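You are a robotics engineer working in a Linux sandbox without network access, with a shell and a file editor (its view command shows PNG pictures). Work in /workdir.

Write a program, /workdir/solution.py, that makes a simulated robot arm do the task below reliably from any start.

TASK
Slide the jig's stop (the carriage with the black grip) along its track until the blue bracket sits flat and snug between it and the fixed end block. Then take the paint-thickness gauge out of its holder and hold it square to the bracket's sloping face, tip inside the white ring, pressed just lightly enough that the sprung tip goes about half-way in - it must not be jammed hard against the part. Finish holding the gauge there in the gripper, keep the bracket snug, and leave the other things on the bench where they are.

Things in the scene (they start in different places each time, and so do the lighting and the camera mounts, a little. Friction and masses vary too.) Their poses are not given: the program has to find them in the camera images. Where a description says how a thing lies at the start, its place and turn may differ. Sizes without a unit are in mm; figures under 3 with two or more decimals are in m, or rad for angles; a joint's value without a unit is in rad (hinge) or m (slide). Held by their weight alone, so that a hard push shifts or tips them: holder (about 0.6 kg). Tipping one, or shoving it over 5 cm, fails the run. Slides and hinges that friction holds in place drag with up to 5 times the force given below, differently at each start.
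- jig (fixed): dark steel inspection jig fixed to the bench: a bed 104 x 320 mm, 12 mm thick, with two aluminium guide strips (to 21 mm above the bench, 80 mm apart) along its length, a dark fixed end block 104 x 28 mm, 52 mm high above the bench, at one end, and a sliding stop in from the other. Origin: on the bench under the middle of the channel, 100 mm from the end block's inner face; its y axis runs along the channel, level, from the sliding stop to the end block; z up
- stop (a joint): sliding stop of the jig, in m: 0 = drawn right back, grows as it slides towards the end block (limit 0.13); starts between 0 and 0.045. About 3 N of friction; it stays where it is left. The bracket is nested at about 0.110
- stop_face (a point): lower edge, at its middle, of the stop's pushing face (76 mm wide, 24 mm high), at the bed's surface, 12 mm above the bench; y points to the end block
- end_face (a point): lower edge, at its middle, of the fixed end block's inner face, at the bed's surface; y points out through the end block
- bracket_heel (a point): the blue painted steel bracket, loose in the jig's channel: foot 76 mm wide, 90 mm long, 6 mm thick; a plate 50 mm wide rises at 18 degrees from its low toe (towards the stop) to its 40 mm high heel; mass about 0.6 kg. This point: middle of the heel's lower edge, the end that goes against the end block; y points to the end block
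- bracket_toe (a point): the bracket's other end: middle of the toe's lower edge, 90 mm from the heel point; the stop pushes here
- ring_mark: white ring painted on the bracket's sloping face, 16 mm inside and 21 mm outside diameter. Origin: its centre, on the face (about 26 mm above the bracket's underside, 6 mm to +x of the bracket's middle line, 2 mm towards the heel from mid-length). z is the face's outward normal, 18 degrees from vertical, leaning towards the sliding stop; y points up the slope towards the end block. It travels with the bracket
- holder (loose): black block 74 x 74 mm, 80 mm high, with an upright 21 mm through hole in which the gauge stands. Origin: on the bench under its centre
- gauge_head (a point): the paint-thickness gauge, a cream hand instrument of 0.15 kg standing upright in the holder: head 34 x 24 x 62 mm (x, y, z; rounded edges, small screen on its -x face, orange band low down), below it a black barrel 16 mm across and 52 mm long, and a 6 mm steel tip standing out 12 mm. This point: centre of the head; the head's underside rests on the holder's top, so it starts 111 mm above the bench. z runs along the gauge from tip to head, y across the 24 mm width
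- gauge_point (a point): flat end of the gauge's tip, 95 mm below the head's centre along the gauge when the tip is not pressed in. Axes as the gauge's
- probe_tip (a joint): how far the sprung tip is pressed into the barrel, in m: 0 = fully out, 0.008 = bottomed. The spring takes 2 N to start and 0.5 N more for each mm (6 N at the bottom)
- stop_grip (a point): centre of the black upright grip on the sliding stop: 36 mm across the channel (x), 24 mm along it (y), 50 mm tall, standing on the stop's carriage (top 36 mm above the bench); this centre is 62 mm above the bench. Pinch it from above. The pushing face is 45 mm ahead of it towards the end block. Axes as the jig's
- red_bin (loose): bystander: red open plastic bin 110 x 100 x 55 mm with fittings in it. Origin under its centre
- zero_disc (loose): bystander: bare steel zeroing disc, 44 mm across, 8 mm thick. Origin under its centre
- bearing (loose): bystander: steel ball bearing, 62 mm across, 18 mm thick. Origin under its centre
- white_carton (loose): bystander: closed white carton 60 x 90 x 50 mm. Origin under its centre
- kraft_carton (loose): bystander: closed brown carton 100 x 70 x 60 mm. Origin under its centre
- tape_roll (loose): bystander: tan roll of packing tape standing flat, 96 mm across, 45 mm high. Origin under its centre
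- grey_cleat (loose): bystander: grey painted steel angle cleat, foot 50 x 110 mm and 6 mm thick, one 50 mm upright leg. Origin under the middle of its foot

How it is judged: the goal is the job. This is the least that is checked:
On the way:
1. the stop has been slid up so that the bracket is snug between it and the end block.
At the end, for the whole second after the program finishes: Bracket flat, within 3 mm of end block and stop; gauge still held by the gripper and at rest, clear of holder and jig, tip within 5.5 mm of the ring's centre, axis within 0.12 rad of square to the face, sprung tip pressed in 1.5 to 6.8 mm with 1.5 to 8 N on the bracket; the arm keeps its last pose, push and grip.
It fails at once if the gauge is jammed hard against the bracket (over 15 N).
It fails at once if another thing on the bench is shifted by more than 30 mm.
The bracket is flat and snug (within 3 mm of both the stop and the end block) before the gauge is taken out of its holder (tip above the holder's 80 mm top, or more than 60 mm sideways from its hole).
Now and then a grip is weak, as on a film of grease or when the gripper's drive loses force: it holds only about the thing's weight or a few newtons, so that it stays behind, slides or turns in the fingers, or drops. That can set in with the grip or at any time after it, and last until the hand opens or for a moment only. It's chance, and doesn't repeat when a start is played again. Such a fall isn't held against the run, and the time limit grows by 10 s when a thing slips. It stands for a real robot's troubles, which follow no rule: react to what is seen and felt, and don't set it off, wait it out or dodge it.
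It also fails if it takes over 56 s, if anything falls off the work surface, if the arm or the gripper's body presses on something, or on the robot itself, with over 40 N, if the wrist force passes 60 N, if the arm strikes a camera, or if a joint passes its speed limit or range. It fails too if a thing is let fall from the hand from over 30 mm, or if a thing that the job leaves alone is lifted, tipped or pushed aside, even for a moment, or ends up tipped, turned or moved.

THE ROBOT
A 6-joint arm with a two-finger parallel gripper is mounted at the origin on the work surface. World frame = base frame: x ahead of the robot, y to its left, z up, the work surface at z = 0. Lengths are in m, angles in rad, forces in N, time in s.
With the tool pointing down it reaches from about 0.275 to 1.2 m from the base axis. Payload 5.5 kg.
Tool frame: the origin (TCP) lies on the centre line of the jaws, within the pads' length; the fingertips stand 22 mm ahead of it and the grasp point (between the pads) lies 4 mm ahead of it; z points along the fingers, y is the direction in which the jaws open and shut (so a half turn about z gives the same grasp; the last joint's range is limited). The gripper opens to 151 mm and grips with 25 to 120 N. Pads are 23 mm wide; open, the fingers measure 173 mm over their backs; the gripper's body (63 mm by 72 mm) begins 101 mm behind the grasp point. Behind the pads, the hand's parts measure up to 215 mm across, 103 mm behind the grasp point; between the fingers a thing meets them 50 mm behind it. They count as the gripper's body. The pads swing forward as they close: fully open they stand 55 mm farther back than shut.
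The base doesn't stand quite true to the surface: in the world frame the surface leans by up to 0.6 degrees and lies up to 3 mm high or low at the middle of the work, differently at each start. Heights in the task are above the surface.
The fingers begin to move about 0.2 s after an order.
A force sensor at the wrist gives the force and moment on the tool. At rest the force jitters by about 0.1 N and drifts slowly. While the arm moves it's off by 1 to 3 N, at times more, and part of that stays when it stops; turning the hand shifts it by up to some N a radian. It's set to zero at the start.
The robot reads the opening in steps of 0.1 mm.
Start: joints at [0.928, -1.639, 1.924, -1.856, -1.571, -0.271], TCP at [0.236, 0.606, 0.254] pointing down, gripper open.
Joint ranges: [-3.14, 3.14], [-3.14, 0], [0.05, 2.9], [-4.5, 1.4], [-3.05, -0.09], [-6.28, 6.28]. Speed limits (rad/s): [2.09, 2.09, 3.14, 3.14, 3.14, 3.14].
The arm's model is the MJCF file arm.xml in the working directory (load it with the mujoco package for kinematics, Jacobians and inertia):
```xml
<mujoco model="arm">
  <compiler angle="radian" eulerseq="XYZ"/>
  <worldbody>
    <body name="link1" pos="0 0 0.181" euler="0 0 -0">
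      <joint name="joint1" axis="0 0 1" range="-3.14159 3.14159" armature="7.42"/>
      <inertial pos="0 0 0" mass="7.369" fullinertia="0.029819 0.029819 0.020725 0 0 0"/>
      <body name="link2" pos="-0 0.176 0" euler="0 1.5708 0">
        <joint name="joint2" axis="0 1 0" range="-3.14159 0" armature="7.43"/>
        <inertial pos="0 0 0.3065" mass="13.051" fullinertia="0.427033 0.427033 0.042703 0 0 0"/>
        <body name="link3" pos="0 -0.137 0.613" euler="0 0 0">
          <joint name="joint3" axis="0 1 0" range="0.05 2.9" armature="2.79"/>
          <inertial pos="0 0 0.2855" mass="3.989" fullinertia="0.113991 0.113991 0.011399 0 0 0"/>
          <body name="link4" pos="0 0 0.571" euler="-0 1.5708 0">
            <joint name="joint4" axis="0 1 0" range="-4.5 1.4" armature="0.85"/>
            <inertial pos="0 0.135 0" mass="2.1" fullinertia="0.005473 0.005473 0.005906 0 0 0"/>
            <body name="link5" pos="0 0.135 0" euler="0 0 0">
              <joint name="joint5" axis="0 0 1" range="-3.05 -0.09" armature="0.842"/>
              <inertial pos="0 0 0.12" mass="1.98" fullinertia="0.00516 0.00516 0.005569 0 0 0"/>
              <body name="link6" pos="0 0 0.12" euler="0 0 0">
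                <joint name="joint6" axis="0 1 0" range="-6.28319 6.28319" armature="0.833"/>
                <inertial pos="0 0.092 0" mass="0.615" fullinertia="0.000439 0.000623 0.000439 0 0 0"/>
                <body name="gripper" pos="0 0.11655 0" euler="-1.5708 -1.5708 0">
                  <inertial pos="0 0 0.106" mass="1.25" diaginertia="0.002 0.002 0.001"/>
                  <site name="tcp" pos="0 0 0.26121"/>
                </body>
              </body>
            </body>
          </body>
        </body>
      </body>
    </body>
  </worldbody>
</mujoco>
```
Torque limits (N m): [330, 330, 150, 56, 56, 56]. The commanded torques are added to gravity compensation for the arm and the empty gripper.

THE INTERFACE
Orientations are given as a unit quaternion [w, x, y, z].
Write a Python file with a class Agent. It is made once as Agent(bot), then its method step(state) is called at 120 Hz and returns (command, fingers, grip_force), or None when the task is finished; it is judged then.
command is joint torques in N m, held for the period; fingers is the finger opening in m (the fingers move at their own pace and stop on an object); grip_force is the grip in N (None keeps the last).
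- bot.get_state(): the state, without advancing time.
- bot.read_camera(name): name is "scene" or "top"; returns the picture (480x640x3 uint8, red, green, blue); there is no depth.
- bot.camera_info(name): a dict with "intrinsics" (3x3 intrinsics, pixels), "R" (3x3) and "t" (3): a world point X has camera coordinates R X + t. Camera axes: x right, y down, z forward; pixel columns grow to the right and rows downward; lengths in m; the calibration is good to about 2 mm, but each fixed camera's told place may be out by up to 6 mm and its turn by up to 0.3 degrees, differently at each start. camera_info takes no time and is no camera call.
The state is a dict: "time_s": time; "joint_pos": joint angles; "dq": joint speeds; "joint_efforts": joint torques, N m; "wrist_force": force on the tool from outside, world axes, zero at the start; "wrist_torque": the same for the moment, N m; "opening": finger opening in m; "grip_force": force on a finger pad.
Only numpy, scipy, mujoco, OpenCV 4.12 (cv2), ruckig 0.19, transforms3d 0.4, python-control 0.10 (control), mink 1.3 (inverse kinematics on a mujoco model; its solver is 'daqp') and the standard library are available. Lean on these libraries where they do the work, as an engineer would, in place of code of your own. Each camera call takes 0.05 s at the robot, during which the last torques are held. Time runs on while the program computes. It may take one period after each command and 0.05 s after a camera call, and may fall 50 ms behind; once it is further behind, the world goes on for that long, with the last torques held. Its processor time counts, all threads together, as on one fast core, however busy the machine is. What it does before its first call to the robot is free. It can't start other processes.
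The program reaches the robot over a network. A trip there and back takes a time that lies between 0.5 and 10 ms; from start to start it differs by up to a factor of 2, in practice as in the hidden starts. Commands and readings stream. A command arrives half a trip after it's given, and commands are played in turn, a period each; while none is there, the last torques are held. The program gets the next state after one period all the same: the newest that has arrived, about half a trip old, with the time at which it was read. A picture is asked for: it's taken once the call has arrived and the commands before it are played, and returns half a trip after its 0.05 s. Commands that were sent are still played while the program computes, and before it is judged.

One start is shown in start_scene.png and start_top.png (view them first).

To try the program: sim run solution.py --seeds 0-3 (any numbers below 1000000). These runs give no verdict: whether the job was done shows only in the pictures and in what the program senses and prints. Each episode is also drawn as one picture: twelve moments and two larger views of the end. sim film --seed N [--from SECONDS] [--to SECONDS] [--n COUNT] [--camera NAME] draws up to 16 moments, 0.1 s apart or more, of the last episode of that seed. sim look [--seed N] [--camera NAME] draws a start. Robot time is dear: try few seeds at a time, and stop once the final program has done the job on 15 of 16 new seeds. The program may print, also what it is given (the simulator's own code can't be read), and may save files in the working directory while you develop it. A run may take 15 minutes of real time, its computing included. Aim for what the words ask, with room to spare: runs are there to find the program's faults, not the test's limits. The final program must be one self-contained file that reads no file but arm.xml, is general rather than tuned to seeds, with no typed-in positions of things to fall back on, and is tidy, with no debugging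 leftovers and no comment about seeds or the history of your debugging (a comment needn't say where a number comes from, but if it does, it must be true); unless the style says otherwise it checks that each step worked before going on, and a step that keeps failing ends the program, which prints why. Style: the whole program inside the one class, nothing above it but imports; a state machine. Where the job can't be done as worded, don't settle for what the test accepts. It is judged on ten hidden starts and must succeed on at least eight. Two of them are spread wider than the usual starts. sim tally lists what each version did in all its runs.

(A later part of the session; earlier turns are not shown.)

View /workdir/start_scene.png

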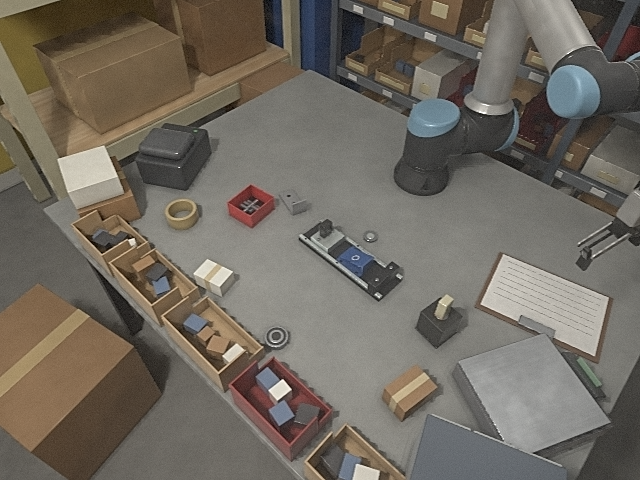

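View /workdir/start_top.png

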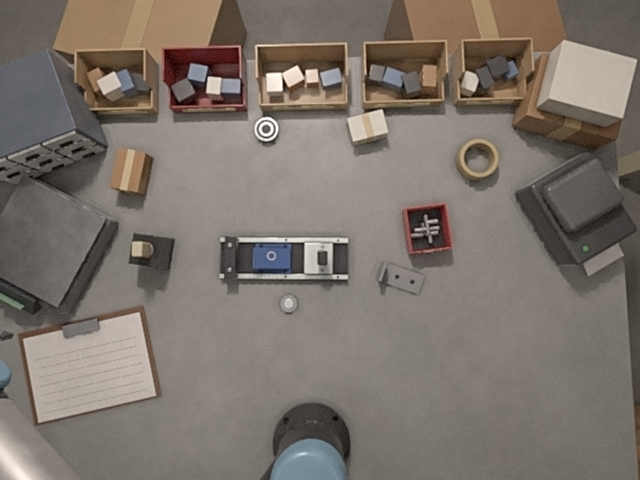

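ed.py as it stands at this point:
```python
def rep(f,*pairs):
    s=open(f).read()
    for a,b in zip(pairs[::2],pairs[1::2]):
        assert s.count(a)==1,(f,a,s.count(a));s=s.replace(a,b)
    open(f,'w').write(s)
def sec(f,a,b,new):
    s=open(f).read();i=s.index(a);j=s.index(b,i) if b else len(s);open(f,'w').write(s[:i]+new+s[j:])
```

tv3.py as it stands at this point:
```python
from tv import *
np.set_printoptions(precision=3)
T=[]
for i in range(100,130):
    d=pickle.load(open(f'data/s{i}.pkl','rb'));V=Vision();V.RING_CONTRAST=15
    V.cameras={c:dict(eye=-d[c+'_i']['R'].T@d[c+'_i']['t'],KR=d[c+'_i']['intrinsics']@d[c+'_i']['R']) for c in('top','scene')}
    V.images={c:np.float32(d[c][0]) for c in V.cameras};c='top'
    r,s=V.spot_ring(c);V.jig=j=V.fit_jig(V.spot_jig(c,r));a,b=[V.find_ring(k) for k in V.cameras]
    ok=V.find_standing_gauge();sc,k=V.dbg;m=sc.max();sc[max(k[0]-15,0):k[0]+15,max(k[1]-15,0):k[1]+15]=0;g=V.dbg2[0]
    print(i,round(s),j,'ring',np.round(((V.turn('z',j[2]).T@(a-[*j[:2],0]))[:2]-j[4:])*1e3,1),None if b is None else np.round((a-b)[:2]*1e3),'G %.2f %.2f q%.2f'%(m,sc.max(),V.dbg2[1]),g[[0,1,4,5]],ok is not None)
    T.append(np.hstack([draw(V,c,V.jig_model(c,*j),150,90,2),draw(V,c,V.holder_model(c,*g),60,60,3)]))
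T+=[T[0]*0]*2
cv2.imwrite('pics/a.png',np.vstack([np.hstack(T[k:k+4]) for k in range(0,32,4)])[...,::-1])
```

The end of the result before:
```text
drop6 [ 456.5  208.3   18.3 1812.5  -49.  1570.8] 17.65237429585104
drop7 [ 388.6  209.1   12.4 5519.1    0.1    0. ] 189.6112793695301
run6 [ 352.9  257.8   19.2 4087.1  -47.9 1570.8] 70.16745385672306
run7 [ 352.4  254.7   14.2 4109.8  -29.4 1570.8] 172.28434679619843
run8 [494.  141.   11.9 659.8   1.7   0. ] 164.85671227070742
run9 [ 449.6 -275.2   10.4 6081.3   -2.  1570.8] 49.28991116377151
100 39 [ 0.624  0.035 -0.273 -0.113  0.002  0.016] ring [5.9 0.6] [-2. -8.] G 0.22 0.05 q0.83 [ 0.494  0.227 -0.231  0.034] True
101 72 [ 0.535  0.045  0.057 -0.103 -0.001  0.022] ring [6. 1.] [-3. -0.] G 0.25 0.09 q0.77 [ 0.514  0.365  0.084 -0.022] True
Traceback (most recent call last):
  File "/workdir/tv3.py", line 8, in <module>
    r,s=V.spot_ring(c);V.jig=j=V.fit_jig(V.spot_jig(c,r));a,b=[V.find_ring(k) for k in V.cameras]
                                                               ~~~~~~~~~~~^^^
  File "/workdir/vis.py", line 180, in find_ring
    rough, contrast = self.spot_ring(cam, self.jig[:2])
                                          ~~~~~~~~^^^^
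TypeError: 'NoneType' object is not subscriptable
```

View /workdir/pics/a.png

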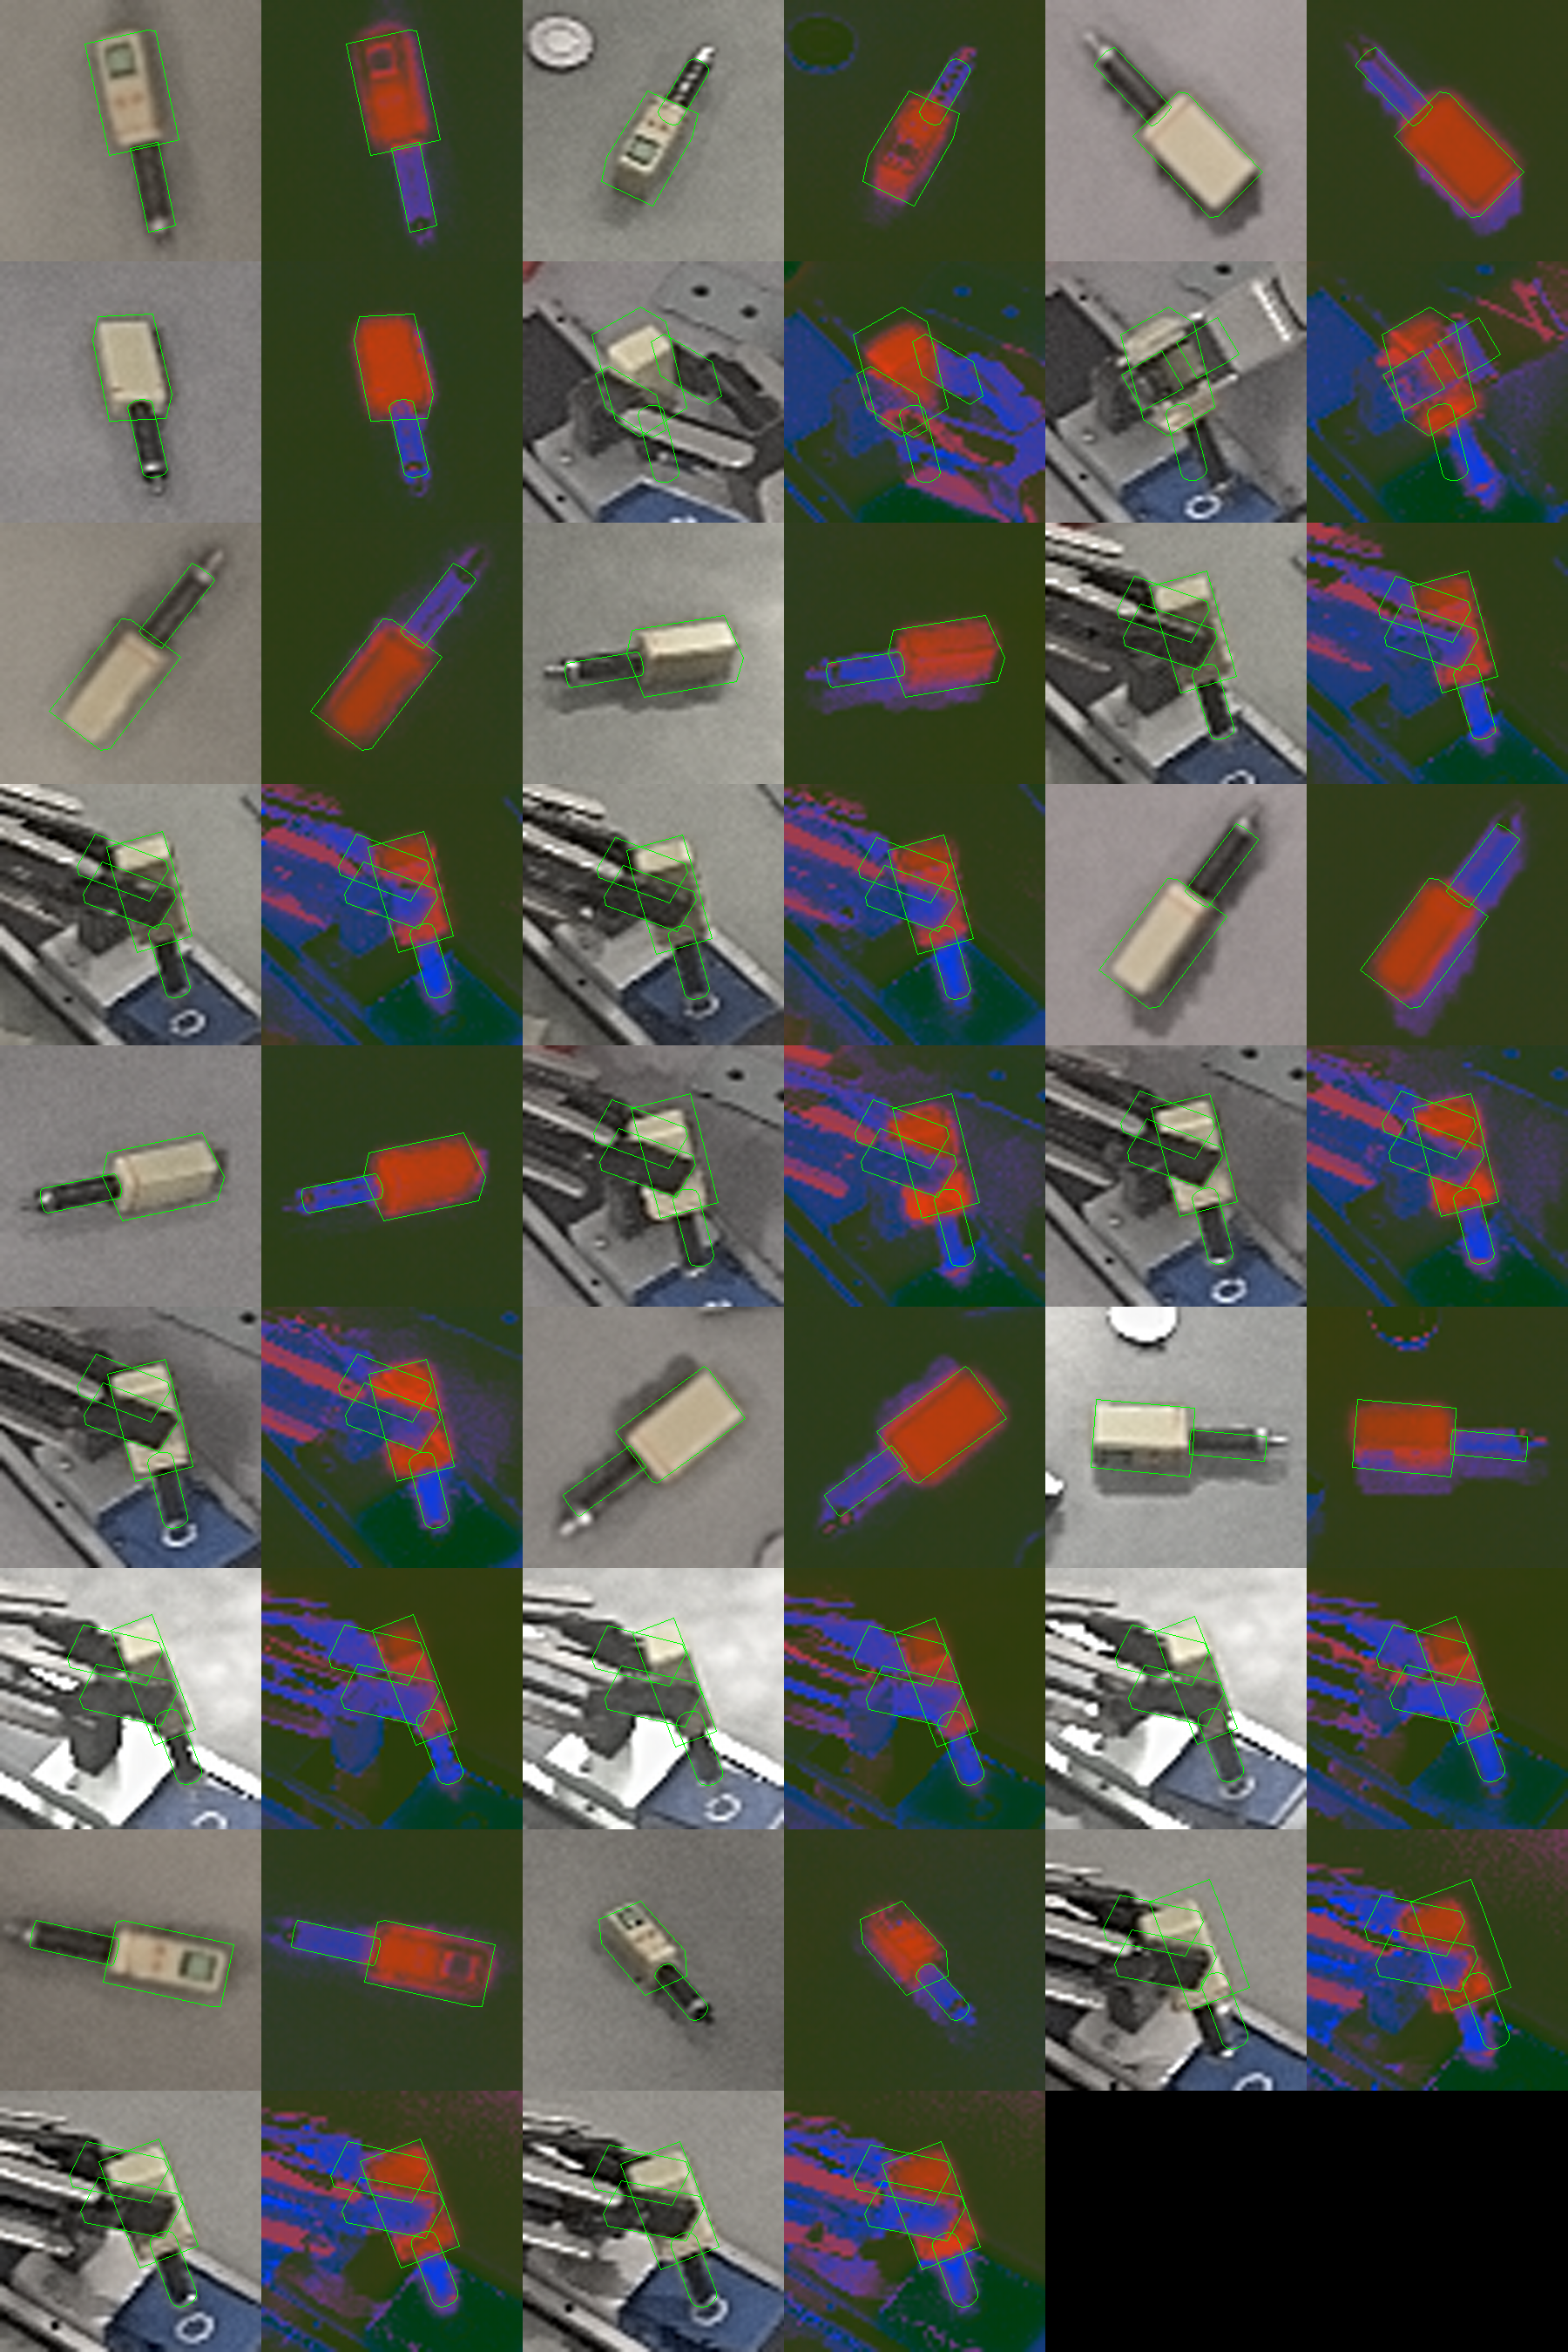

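```bash
cd /workdir; python - <<'E'
from ed import *
rep('tv3.py','V.jig=j=V.fit_jig(V.spot_jig(c,r));a,b=[V.find_ring(k) for k in V.cameras]','''j0=V.spot_jig(c,r);V.jig=j=V.fit_jig(j0)
    if j is None:
        print(i,'NOJIG',r,s,j0);cv2.imwrite(f'pics/bad{i}.png',np.hstack([d['top'][0],d['scene'][0]])[...,::-1]);T.append(np.zeros((180,480,3),'uint8'));continue
    a,b=[V.find_ring(k) for k in V.cameras]''')
E
python tv3.py
```

View /workdir/pics/a.png

View /workdir/pics/bad102.png

```text
100 39 [ 0.624  0.035 -0.273 -0.113  0.002  0.016] ring [5.9 0.6] [-2. -8.] G 0.22 0.05 q0.83 [ 0.494  0.227 -0.231  0.034] True
101 72 [ 0.535  0.045  0.057 -0.103 -0.001  0.022] ring [6. 1.] [-3. -0.] G 0.25 0.09 q0.77 [ 0.514  0.365  0.084 -0.022] True
102 NOJIG [ 0.622 -0.012  0.038] 3.5830133 [ 0.591 -0.015  1.414 -0.154  0.002 -0.032]
103 73 [ 0.506  0.113  0.224 -0.112  0.001  0.006] ring [6.3 0.1] [-1. 12.] G 0.27 0.06 q0.80 [ 0.4    0.309  0.048 -0.225] True
104 65 [ 0.582  0.118 -0.219 -0.117  0.     0.018] ring [5.7 1.1] [-7.  3.] G 0.15 0.06 q0.77 [ 0.39  -0.282  0.585  0.539] True
105 70 [ 0.702  0.046 -0.003 -0.099  0.001  0.022] ring [5.  3.5] [13. 12.] G 0.20 0.02 q0.85 [ 0.511 -0.38   0.078  0.174] True
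106 84 [ 0.588 -0.016 -0.024 -0.127  0.001  0.008] ring [ 6.3 -0.7] [ 5. -1.] G 0.34 0.04 q0.84 [ 0.481 -0.4    0.549  0.428] True
107 78 [ 0.525  0.092  0.143 -0.136  0.     0.004] ring [5.9 0.9] [-6. -4.] G 0.30 0.06 q0.83 [ 0.45  -0.208  0.143  0.41 ] True
108 93 [ 0.652 -0.046 -0.093 -0.107  0.001  0.019] ring [4.5 3. ] [10.  2.] G 0.26 0.04 q0.81 [ 0.446  0.221 -0.059  0.009] True
109 77 [ 0.479  0.081 -0.101 -0.121 -0.001  0.005] ring [6.7 0.8] [  0. -16.] G 0.07 0.04 q0.77 [ 0.365 -0.274  0.544  0.356] True
Traceback (most recent call last):
  File "/workdir/tv3.py", line 13, in <module>
    print(i,round(s),j,'ring',np.round(((V.turn('z',j[2]).T@(a-[*j[:2],0]))[:2]-j[4:])*1e3,1),None if b is None else np.round((a-b)[:2]*1e3),'G %.2f %.2f q%.2f'%(m,sc.max(),V.dbg2[1]),g[[0,1,4,5]],ok is not None)
                                                             ~^~~~~~~~~~~
TypeError: unsupported operand type(s) for -: 'NoneType' and 'list'
```

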